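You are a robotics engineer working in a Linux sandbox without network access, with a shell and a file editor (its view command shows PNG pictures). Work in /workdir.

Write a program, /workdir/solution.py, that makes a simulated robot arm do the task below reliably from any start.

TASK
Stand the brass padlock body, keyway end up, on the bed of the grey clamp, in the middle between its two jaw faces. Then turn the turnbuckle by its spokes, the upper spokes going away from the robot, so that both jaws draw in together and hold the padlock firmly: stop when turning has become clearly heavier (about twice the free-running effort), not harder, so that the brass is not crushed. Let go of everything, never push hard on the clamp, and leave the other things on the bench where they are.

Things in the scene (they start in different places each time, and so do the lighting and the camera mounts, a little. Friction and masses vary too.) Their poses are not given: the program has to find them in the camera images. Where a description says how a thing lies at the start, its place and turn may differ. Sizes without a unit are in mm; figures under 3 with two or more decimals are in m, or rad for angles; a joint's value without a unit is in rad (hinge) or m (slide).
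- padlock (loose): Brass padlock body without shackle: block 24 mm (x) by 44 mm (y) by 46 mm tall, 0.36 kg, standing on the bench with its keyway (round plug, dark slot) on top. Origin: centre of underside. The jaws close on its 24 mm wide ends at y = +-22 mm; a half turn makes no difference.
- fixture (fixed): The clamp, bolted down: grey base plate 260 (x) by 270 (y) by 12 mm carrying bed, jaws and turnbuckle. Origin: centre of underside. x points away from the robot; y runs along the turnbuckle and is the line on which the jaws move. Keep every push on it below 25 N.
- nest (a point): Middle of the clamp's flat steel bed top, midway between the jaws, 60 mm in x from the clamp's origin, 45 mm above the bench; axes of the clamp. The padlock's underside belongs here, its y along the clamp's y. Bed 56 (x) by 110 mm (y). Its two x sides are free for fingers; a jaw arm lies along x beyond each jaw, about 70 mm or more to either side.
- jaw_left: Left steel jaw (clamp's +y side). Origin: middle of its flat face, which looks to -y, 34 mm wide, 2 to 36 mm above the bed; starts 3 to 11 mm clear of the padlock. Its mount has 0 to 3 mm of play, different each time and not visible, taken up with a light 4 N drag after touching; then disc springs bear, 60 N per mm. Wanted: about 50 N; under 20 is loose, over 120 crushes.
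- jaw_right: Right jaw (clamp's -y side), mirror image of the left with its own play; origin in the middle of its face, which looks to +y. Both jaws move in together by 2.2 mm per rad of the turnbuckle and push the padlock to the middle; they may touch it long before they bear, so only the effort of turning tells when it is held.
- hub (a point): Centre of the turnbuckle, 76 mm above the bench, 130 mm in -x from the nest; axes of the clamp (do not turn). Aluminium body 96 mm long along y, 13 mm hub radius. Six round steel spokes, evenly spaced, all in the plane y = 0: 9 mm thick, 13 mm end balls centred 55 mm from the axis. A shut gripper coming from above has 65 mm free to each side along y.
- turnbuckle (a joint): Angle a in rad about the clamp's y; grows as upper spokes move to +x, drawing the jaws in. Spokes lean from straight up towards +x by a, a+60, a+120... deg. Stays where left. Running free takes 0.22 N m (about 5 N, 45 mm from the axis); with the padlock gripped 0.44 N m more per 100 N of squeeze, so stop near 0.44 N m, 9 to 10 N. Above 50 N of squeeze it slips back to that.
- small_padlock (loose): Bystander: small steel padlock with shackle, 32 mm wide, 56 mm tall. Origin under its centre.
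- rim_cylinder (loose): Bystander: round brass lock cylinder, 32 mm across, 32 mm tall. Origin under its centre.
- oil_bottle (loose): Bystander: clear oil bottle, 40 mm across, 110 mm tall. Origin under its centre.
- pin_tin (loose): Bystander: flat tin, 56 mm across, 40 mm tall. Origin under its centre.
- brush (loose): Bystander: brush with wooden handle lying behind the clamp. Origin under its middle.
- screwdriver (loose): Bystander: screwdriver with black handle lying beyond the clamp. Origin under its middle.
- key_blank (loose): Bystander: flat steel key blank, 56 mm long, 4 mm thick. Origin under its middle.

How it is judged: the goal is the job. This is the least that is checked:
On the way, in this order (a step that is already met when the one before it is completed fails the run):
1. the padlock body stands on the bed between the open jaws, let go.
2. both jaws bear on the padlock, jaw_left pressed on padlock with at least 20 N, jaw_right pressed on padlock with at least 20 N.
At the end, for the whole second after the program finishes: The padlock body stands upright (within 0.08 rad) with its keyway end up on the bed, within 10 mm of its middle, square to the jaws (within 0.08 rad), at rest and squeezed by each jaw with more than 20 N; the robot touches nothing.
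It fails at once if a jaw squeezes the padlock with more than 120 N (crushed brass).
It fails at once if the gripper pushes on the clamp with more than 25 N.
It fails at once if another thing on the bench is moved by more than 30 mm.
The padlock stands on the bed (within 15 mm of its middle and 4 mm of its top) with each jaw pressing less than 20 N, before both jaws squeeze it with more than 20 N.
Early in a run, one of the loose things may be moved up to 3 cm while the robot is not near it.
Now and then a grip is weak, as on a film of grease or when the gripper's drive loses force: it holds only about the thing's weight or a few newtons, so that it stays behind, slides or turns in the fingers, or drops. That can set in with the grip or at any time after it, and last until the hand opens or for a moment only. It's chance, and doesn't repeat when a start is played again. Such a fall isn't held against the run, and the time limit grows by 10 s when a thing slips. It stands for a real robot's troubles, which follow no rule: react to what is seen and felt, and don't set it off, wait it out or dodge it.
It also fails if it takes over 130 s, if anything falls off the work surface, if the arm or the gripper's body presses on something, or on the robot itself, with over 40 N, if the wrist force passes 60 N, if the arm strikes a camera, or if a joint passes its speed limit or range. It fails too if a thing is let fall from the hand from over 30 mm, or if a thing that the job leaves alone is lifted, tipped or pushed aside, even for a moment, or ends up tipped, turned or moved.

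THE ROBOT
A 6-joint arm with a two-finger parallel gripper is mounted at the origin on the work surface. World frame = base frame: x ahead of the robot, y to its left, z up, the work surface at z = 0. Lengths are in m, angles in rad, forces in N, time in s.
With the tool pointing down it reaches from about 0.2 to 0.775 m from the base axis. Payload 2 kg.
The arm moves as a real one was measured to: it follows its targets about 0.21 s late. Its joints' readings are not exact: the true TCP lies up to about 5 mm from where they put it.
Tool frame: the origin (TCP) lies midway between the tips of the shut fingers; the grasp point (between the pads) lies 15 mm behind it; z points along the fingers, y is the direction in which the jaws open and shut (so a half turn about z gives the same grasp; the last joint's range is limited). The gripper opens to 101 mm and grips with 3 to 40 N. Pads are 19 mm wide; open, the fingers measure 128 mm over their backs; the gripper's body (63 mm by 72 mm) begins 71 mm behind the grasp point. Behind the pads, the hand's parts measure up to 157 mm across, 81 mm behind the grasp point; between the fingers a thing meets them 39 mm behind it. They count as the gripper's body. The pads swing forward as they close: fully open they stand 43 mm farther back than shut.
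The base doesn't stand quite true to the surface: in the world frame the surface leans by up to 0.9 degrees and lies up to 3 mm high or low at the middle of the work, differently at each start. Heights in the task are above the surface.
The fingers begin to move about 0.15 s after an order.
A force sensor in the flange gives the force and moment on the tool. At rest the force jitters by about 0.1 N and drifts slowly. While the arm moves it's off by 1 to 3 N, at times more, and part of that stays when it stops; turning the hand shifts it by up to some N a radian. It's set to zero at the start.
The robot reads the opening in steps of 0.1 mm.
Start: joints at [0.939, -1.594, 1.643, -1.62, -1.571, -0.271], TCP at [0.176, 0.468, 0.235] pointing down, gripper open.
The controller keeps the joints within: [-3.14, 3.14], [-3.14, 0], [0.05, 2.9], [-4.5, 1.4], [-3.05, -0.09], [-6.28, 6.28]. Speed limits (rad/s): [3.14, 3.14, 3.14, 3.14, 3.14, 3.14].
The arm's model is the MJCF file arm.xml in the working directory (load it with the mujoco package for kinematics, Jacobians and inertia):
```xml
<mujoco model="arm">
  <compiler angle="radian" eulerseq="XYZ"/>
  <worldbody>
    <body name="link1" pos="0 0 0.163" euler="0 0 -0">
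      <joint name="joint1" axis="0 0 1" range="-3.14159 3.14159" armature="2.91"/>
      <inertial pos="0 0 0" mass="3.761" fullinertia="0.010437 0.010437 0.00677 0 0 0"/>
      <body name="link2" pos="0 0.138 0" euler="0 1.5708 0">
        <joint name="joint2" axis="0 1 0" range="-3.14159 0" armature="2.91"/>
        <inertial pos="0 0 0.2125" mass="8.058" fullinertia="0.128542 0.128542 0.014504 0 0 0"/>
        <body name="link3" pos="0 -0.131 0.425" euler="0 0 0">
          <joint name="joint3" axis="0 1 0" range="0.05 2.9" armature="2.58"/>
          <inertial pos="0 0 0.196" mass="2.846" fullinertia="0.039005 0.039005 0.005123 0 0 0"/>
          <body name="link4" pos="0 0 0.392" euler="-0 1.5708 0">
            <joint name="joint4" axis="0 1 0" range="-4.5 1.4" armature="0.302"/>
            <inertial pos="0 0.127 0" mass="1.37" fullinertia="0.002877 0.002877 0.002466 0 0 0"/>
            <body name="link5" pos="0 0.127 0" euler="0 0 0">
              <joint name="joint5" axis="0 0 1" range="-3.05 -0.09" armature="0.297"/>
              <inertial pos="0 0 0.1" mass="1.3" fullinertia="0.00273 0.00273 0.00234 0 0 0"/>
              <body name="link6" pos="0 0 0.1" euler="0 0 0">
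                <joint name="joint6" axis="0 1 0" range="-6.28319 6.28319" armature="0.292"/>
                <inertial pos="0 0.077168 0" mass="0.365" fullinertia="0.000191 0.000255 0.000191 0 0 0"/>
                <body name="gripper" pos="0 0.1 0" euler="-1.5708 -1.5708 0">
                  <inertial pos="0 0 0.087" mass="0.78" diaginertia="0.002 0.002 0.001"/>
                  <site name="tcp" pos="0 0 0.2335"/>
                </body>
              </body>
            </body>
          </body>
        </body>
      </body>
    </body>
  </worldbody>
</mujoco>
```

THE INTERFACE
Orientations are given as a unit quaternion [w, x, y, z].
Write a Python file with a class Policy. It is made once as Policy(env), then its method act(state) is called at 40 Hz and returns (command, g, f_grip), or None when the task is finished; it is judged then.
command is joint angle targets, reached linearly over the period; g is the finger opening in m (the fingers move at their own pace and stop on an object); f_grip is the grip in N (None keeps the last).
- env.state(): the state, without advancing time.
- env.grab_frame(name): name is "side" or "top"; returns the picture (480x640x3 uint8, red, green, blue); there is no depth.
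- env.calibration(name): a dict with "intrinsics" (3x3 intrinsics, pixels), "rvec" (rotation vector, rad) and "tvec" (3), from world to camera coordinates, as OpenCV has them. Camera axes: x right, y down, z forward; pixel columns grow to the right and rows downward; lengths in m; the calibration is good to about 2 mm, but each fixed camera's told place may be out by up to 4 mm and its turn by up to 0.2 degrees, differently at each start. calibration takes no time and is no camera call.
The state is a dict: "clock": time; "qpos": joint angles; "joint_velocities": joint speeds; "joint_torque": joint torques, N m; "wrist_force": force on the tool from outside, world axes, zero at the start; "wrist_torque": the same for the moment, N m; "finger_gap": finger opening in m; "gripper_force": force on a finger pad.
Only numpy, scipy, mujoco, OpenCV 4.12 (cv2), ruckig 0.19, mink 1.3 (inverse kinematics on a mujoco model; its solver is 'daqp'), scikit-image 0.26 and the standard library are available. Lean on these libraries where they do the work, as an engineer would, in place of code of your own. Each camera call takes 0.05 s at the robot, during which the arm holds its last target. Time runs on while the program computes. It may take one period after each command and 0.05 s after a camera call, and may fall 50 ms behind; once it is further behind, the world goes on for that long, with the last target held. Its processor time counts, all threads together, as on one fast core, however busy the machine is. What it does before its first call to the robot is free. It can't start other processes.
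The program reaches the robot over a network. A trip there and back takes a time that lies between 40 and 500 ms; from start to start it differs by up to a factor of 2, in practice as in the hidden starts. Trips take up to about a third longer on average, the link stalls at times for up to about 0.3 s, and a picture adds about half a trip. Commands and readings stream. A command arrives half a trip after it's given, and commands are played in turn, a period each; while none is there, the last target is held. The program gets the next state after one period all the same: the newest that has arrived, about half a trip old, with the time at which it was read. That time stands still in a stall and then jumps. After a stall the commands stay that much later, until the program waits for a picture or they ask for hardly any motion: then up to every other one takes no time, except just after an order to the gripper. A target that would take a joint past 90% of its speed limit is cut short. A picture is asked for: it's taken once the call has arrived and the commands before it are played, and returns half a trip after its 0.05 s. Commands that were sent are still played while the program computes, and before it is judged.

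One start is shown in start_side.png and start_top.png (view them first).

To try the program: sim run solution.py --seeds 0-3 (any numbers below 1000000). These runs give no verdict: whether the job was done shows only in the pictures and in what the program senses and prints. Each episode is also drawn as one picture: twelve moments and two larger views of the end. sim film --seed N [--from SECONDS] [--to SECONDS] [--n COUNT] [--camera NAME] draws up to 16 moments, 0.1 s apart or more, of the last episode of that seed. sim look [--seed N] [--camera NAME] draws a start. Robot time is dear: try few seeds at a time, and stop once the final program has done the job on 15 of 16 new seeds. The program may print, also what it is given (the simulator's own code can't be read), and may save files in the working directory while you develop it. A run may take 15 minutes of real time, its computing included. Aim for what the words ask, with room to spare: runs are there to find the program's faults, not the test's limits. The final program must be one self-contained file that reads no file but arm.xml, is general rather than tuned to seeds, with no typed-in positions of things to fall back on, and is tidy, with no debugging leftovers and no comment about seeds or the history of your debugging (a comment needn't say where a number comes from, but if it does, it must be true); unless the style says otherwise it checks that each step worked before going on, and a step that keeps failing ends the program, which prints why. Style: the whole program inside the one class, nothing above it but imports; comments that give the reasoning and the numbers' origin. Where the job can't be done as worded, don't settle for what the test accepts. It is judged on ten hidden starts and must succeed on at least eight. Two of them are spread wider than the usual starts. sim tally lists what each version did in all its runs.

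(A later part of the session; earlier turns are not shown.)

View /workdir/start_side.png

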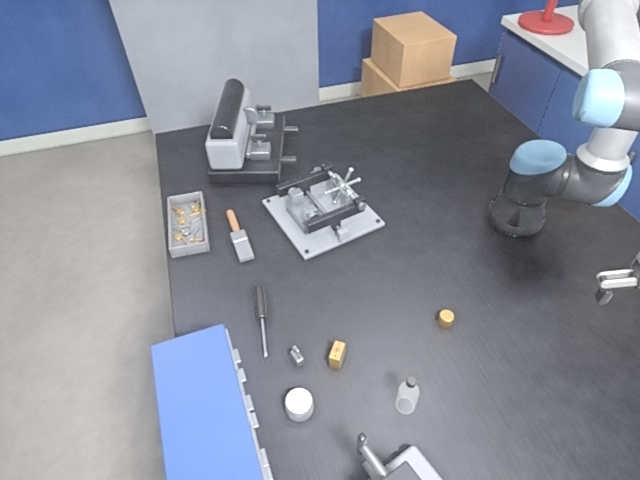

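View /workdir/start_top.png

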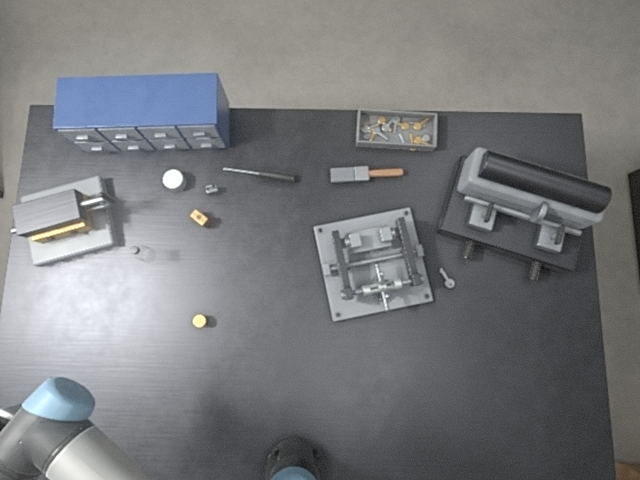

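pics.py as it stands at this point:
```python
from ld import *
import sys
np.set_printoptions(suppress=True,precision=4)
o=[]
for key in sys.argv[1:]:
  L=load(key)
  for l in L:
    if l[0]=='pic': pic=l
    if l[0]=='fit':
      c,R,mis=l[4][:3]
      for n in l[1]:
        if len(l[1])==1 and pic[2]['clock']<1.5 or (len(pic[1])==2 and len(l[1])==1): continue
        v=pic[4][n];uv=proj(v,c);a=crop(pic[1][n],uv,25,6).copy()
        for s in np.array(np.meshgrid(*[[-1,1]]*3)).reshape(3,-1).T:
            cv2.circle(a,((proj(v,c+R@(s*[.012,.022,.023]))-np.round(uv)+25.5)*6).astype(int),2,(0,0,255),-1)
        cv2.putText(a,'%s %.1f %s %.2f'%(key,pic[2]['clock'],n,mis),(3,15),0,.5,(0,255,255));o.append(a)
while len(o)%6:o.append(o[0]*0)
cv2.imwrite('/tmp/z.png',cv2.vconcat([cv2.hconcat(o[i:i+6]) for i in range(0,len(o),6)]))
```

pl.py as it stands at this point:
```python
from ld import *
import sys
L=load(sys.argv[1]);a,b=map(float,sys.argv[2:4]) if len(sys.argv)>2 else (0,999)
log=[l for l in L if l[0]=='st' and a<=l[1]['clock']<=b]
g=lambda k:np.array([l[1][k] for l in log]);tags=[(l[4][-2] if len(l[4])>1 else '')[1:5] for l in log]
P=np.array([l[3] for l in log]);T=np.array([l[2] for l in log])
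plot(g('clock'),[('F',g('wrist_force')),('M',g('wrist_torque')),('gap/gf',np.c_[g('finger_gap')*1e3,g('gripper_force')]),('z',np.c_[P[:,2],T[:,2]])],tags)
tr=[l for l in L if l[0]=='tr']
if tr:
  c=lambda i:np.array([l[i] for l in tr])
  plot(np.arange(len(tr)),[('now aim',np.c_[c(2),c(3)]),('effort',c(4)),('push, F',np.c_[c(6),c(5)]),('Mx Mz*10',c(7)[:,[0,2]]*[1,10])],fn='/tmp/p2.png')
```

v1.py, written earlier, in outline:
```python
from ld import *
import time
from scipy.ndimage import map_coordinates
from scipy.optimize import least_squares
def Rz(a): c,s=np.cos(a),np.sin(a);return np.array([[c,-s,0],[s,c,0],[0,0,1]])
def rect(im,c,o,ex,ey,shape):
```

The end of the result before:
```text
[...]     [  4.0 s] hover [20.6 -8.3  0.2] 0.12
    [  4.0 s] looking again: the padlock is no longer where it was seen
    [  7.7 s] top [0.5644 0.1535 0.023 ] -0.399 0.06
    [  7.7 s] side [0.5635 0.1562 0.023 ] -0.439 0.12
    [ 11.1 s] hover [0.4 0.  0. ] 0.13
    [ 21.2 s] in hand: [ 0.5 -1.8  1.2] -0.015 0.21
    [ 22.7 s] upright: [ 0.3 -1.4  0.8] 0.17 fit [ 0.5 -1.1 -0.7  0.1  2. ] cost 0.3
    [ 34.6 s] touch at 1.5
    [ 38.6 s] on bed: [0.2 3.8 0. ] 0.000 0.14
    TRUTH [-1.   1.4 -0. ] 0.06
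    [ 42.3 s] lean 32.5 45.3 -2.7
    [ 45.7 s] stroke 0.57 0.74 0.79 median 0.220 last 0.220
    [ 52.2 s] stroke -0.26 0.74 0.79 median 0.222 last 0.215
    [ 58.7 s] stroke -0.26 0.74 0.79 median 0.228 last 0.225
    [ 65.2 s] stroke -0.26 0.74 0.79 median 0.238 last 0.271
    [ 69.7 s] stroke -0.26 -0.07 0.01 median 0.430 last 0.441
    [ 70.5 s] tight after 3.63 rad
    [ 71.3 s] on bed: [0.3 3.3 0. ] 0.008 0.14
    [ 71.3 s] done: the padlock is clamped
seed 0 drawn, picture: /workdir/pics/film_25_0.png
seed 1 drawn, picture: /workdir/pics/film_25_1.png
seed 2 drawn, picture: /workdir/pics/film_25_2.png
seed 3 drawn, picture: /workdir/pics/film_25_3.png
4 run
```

```bash
cd /workdir; python pics.py 5238 7915 8715 5024; python pl.py 8715 40 70
```

View /tmp/z.png

View /tmp/p2.png

View /tmp/p.png

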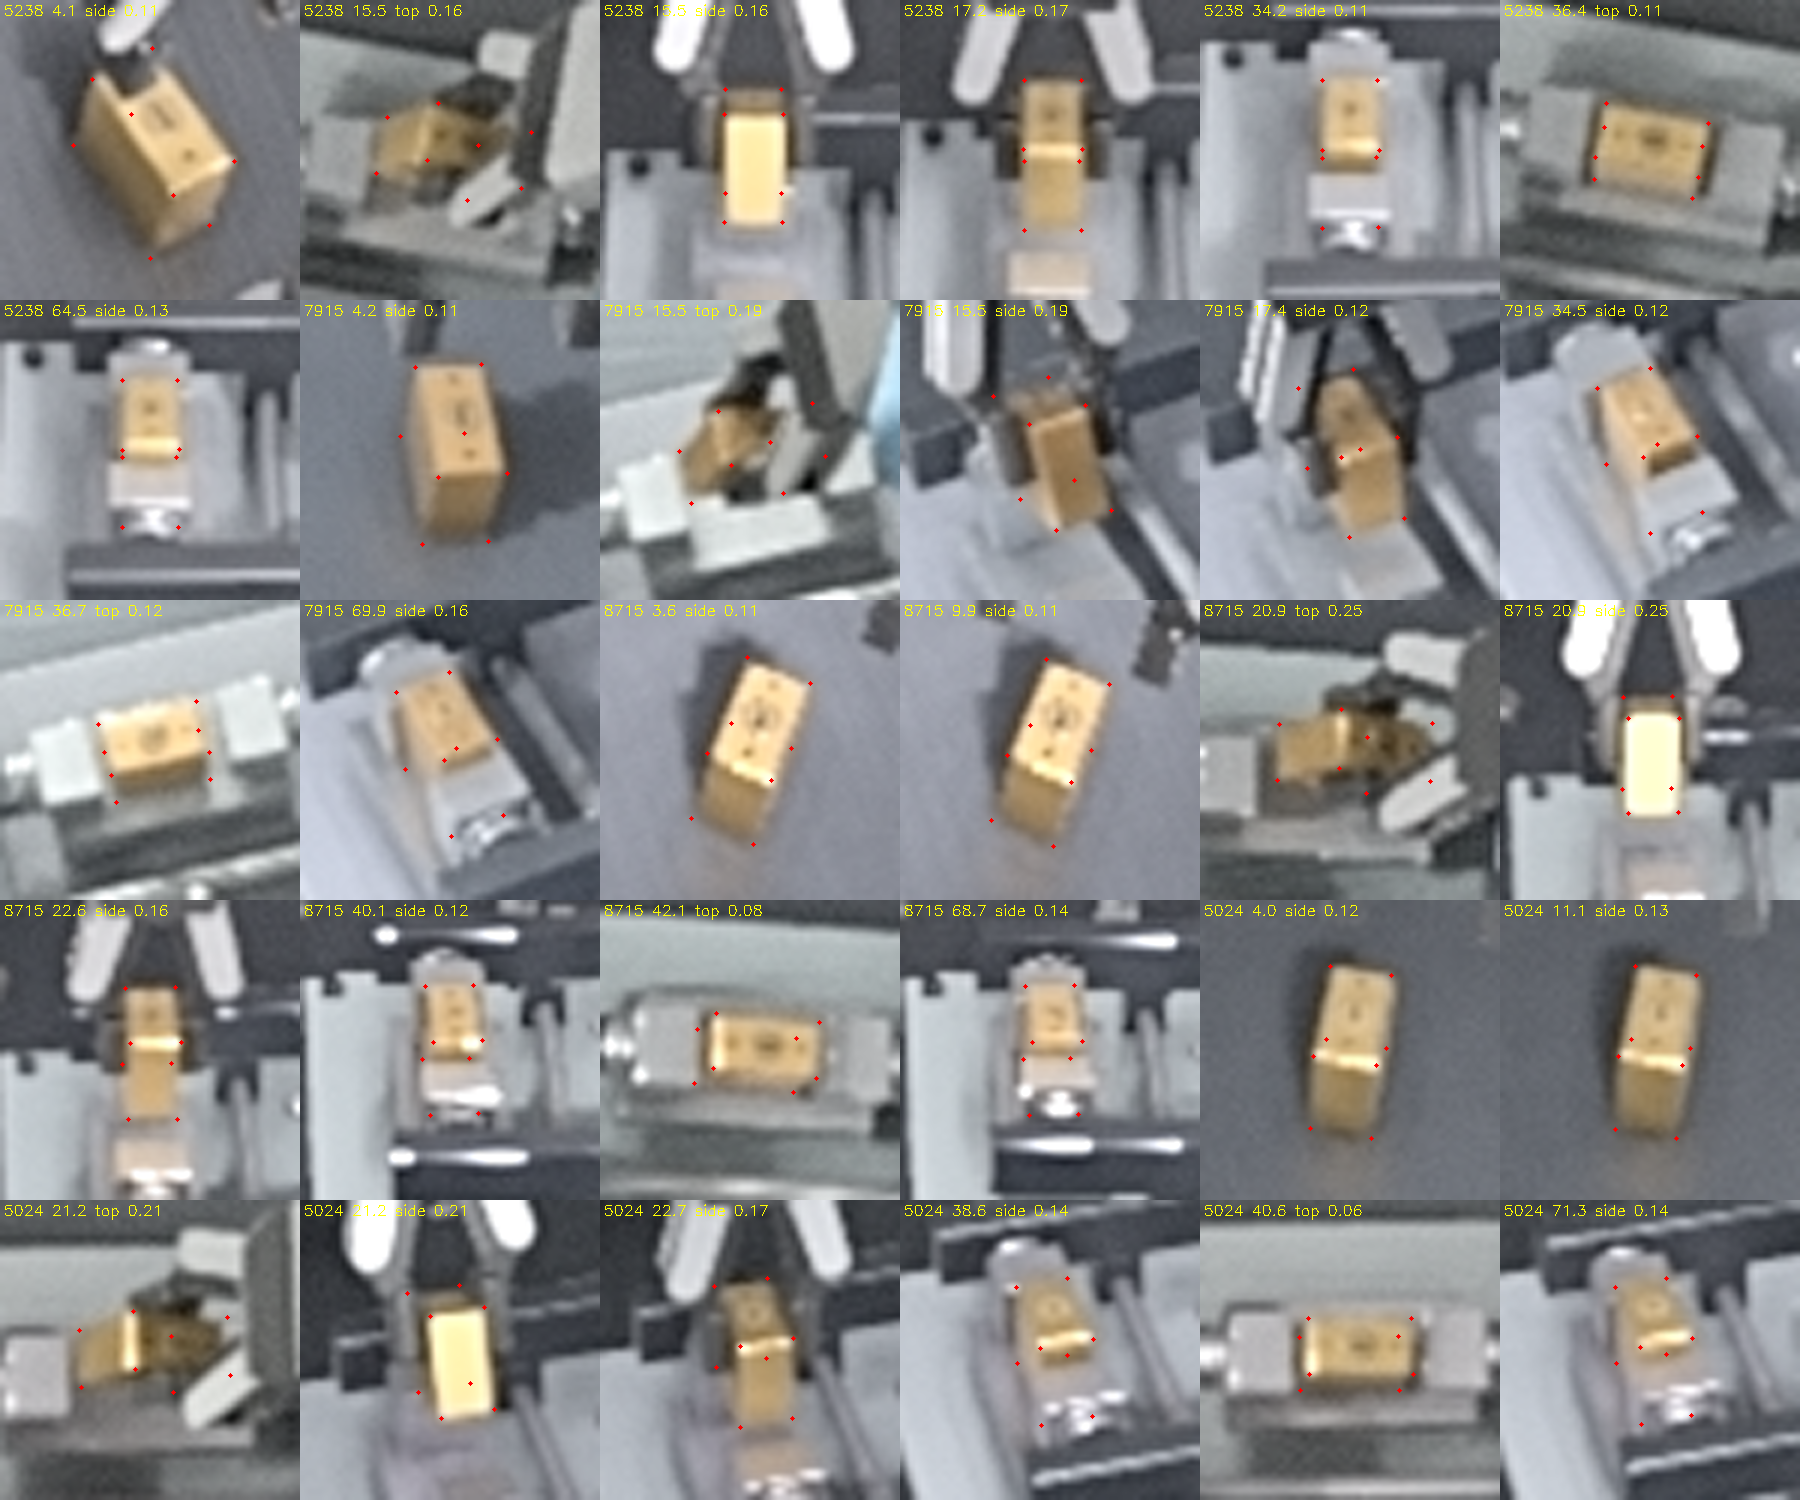

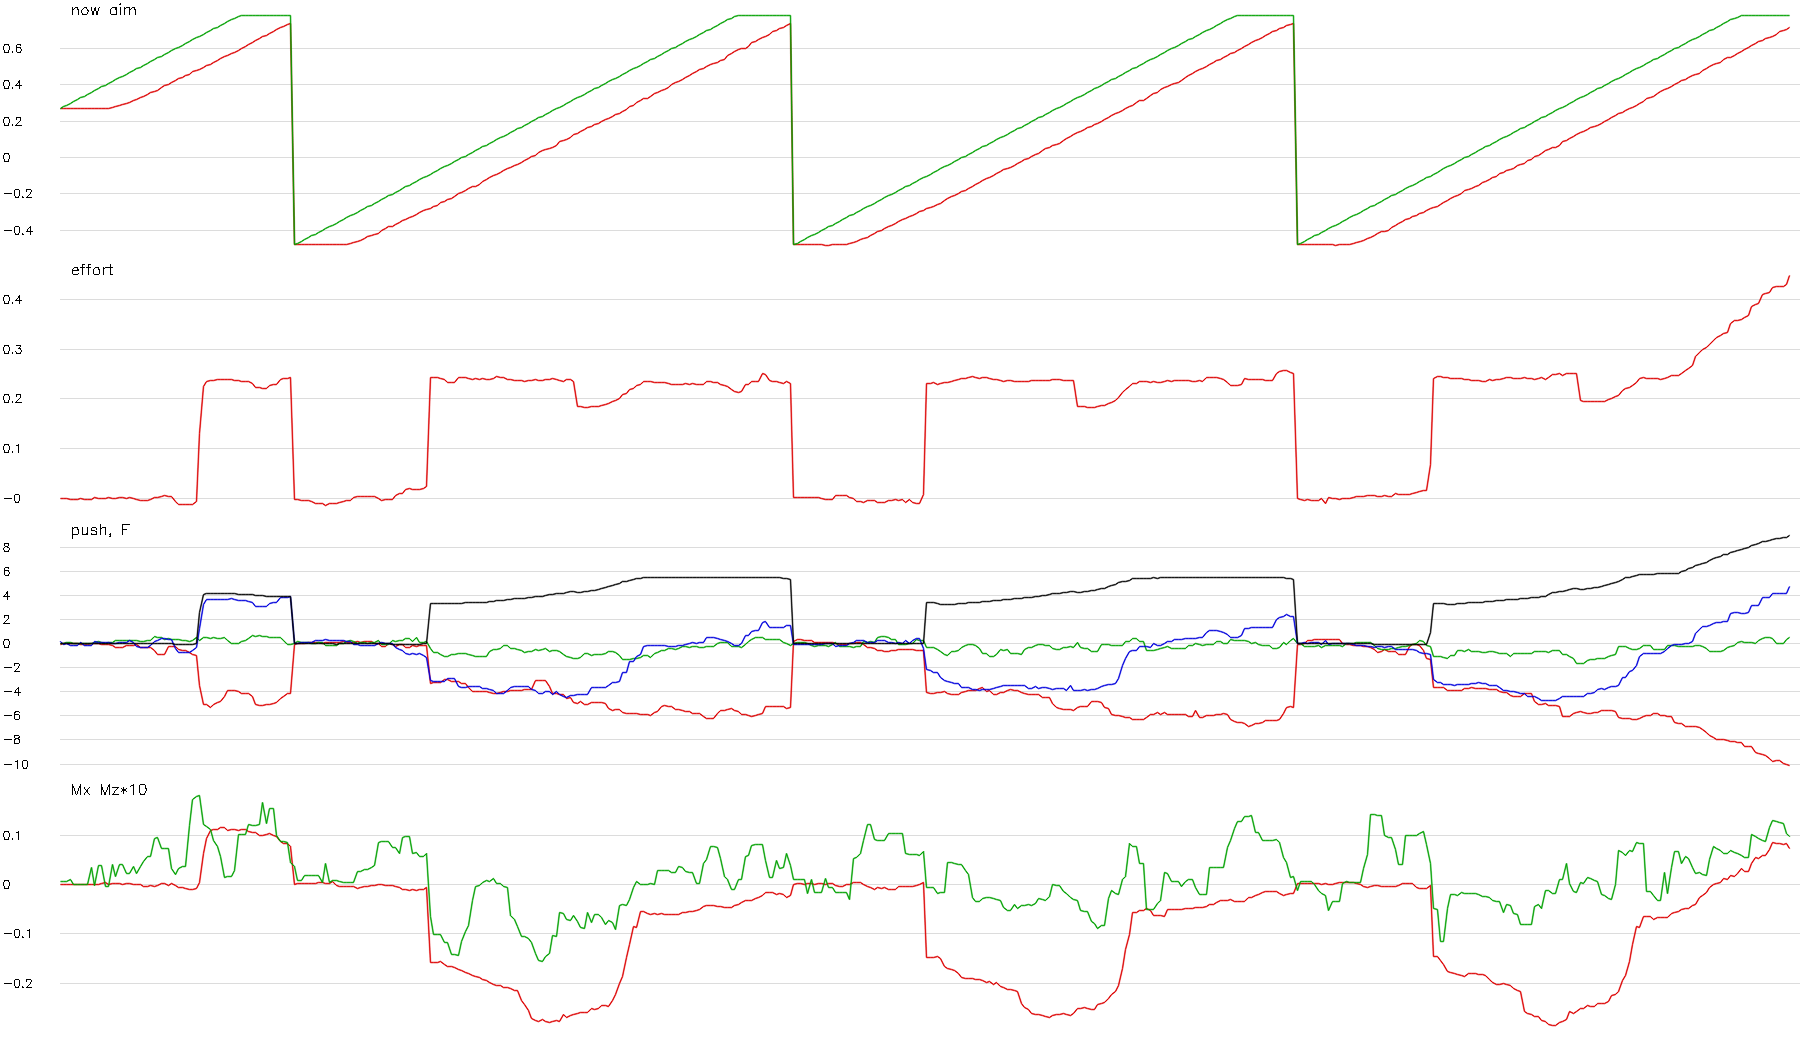

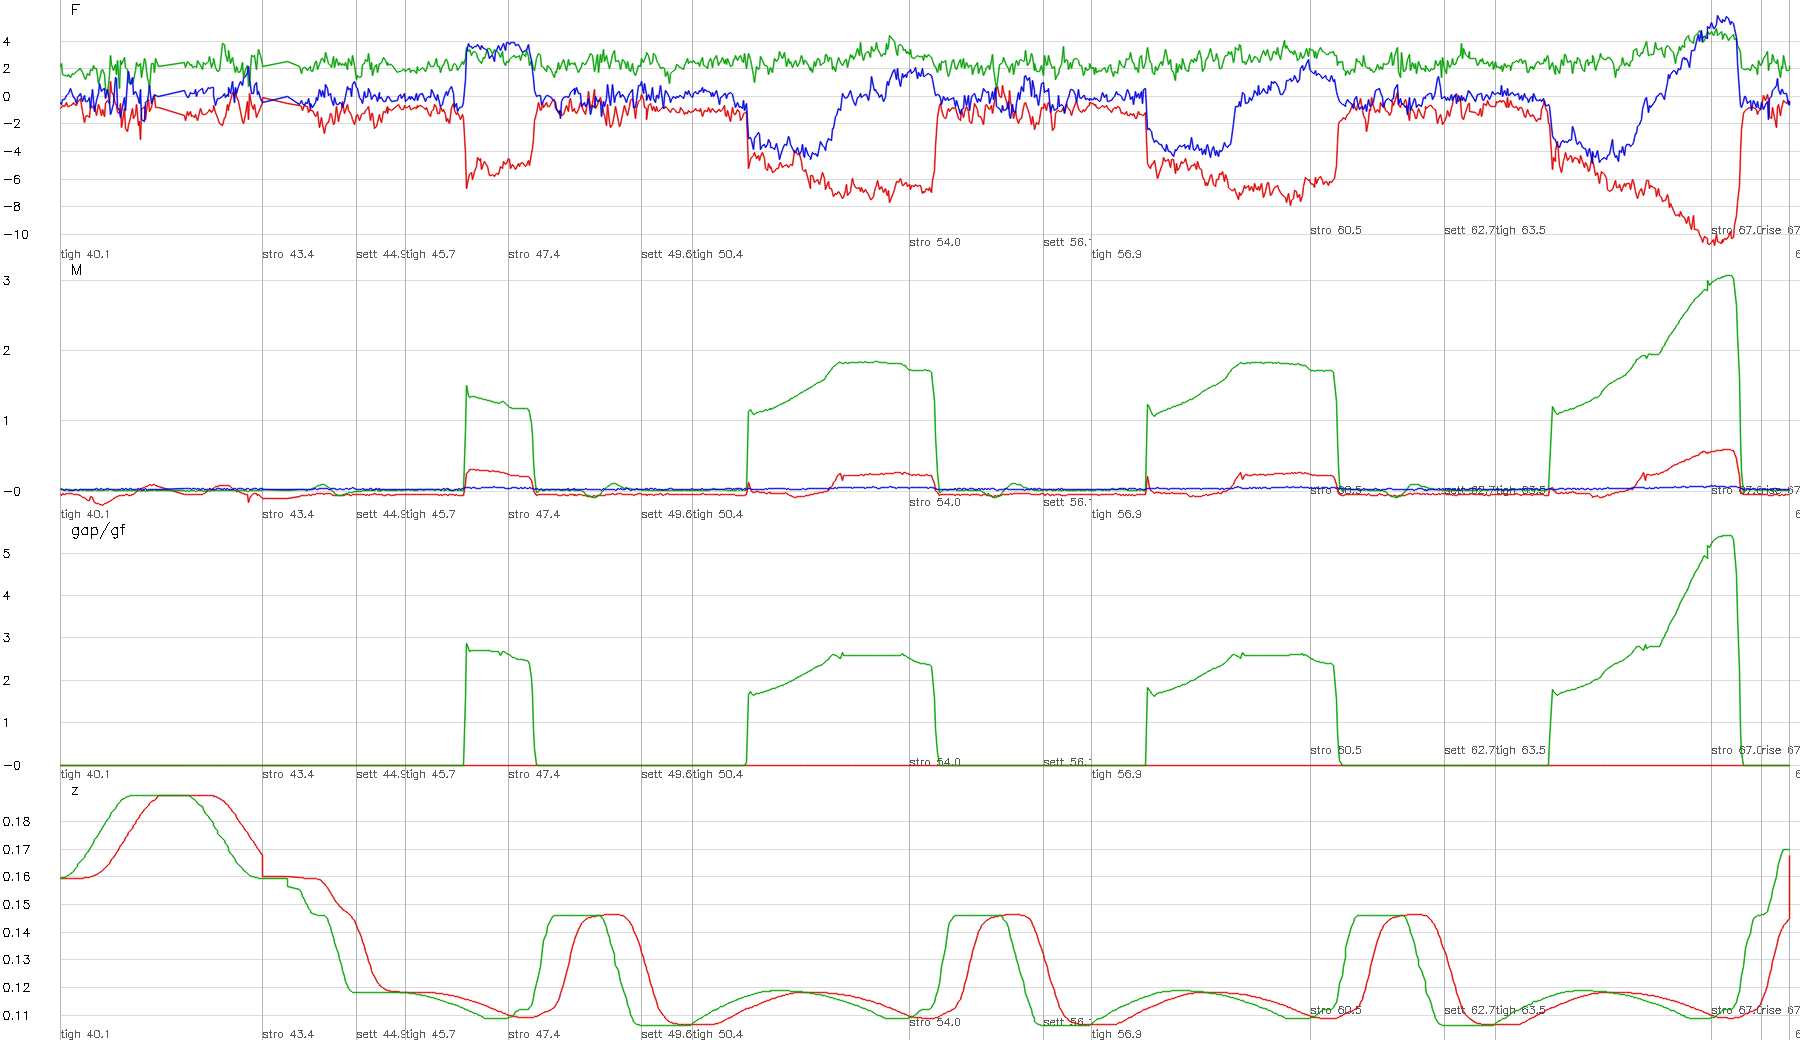

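```bash
cd /workdir; cat > t2.py <<'E'
from v1 import *
import sys
rows=[]
for key in sys.argv[1:]:
  L=load(key);pics=[l for l in L if l[0]=='pic'];tp=[l for l in pics if list(l[1])==['top']][-1];o,A=tp[5];s=.00025;row=[]
  for pic,n,z in((tp,'top',.081),(tp,'top',.091),(pics[-1],'side',.091),(pics[-1],'side',.081)):
    im=rect(pic[1][n],pic[4][n],o+A@[.06+.03,.06,z],A@[0,-s,0],A@[-s,0,0],(480,240))[...,::-1].copy()
    for y in (-30,-22,0,22,30): cv2.line(im,(240+4*y,0),(240+4*y,240 if abs(y)==22 and z>.09 else 40),(0,0,255))
    for x in (-12,12): cv2.line(im,(0,120+4*x),(480,120+4*x),(0,0,255))
    row.append(im)
  rows.append(cv2.hconcat(row))
cv2.imwrite('/tmp/z.png',cv2.vconcat(rows))
E
python t2.py 5238 7915 8715 5024
```

View /tmp/z.png

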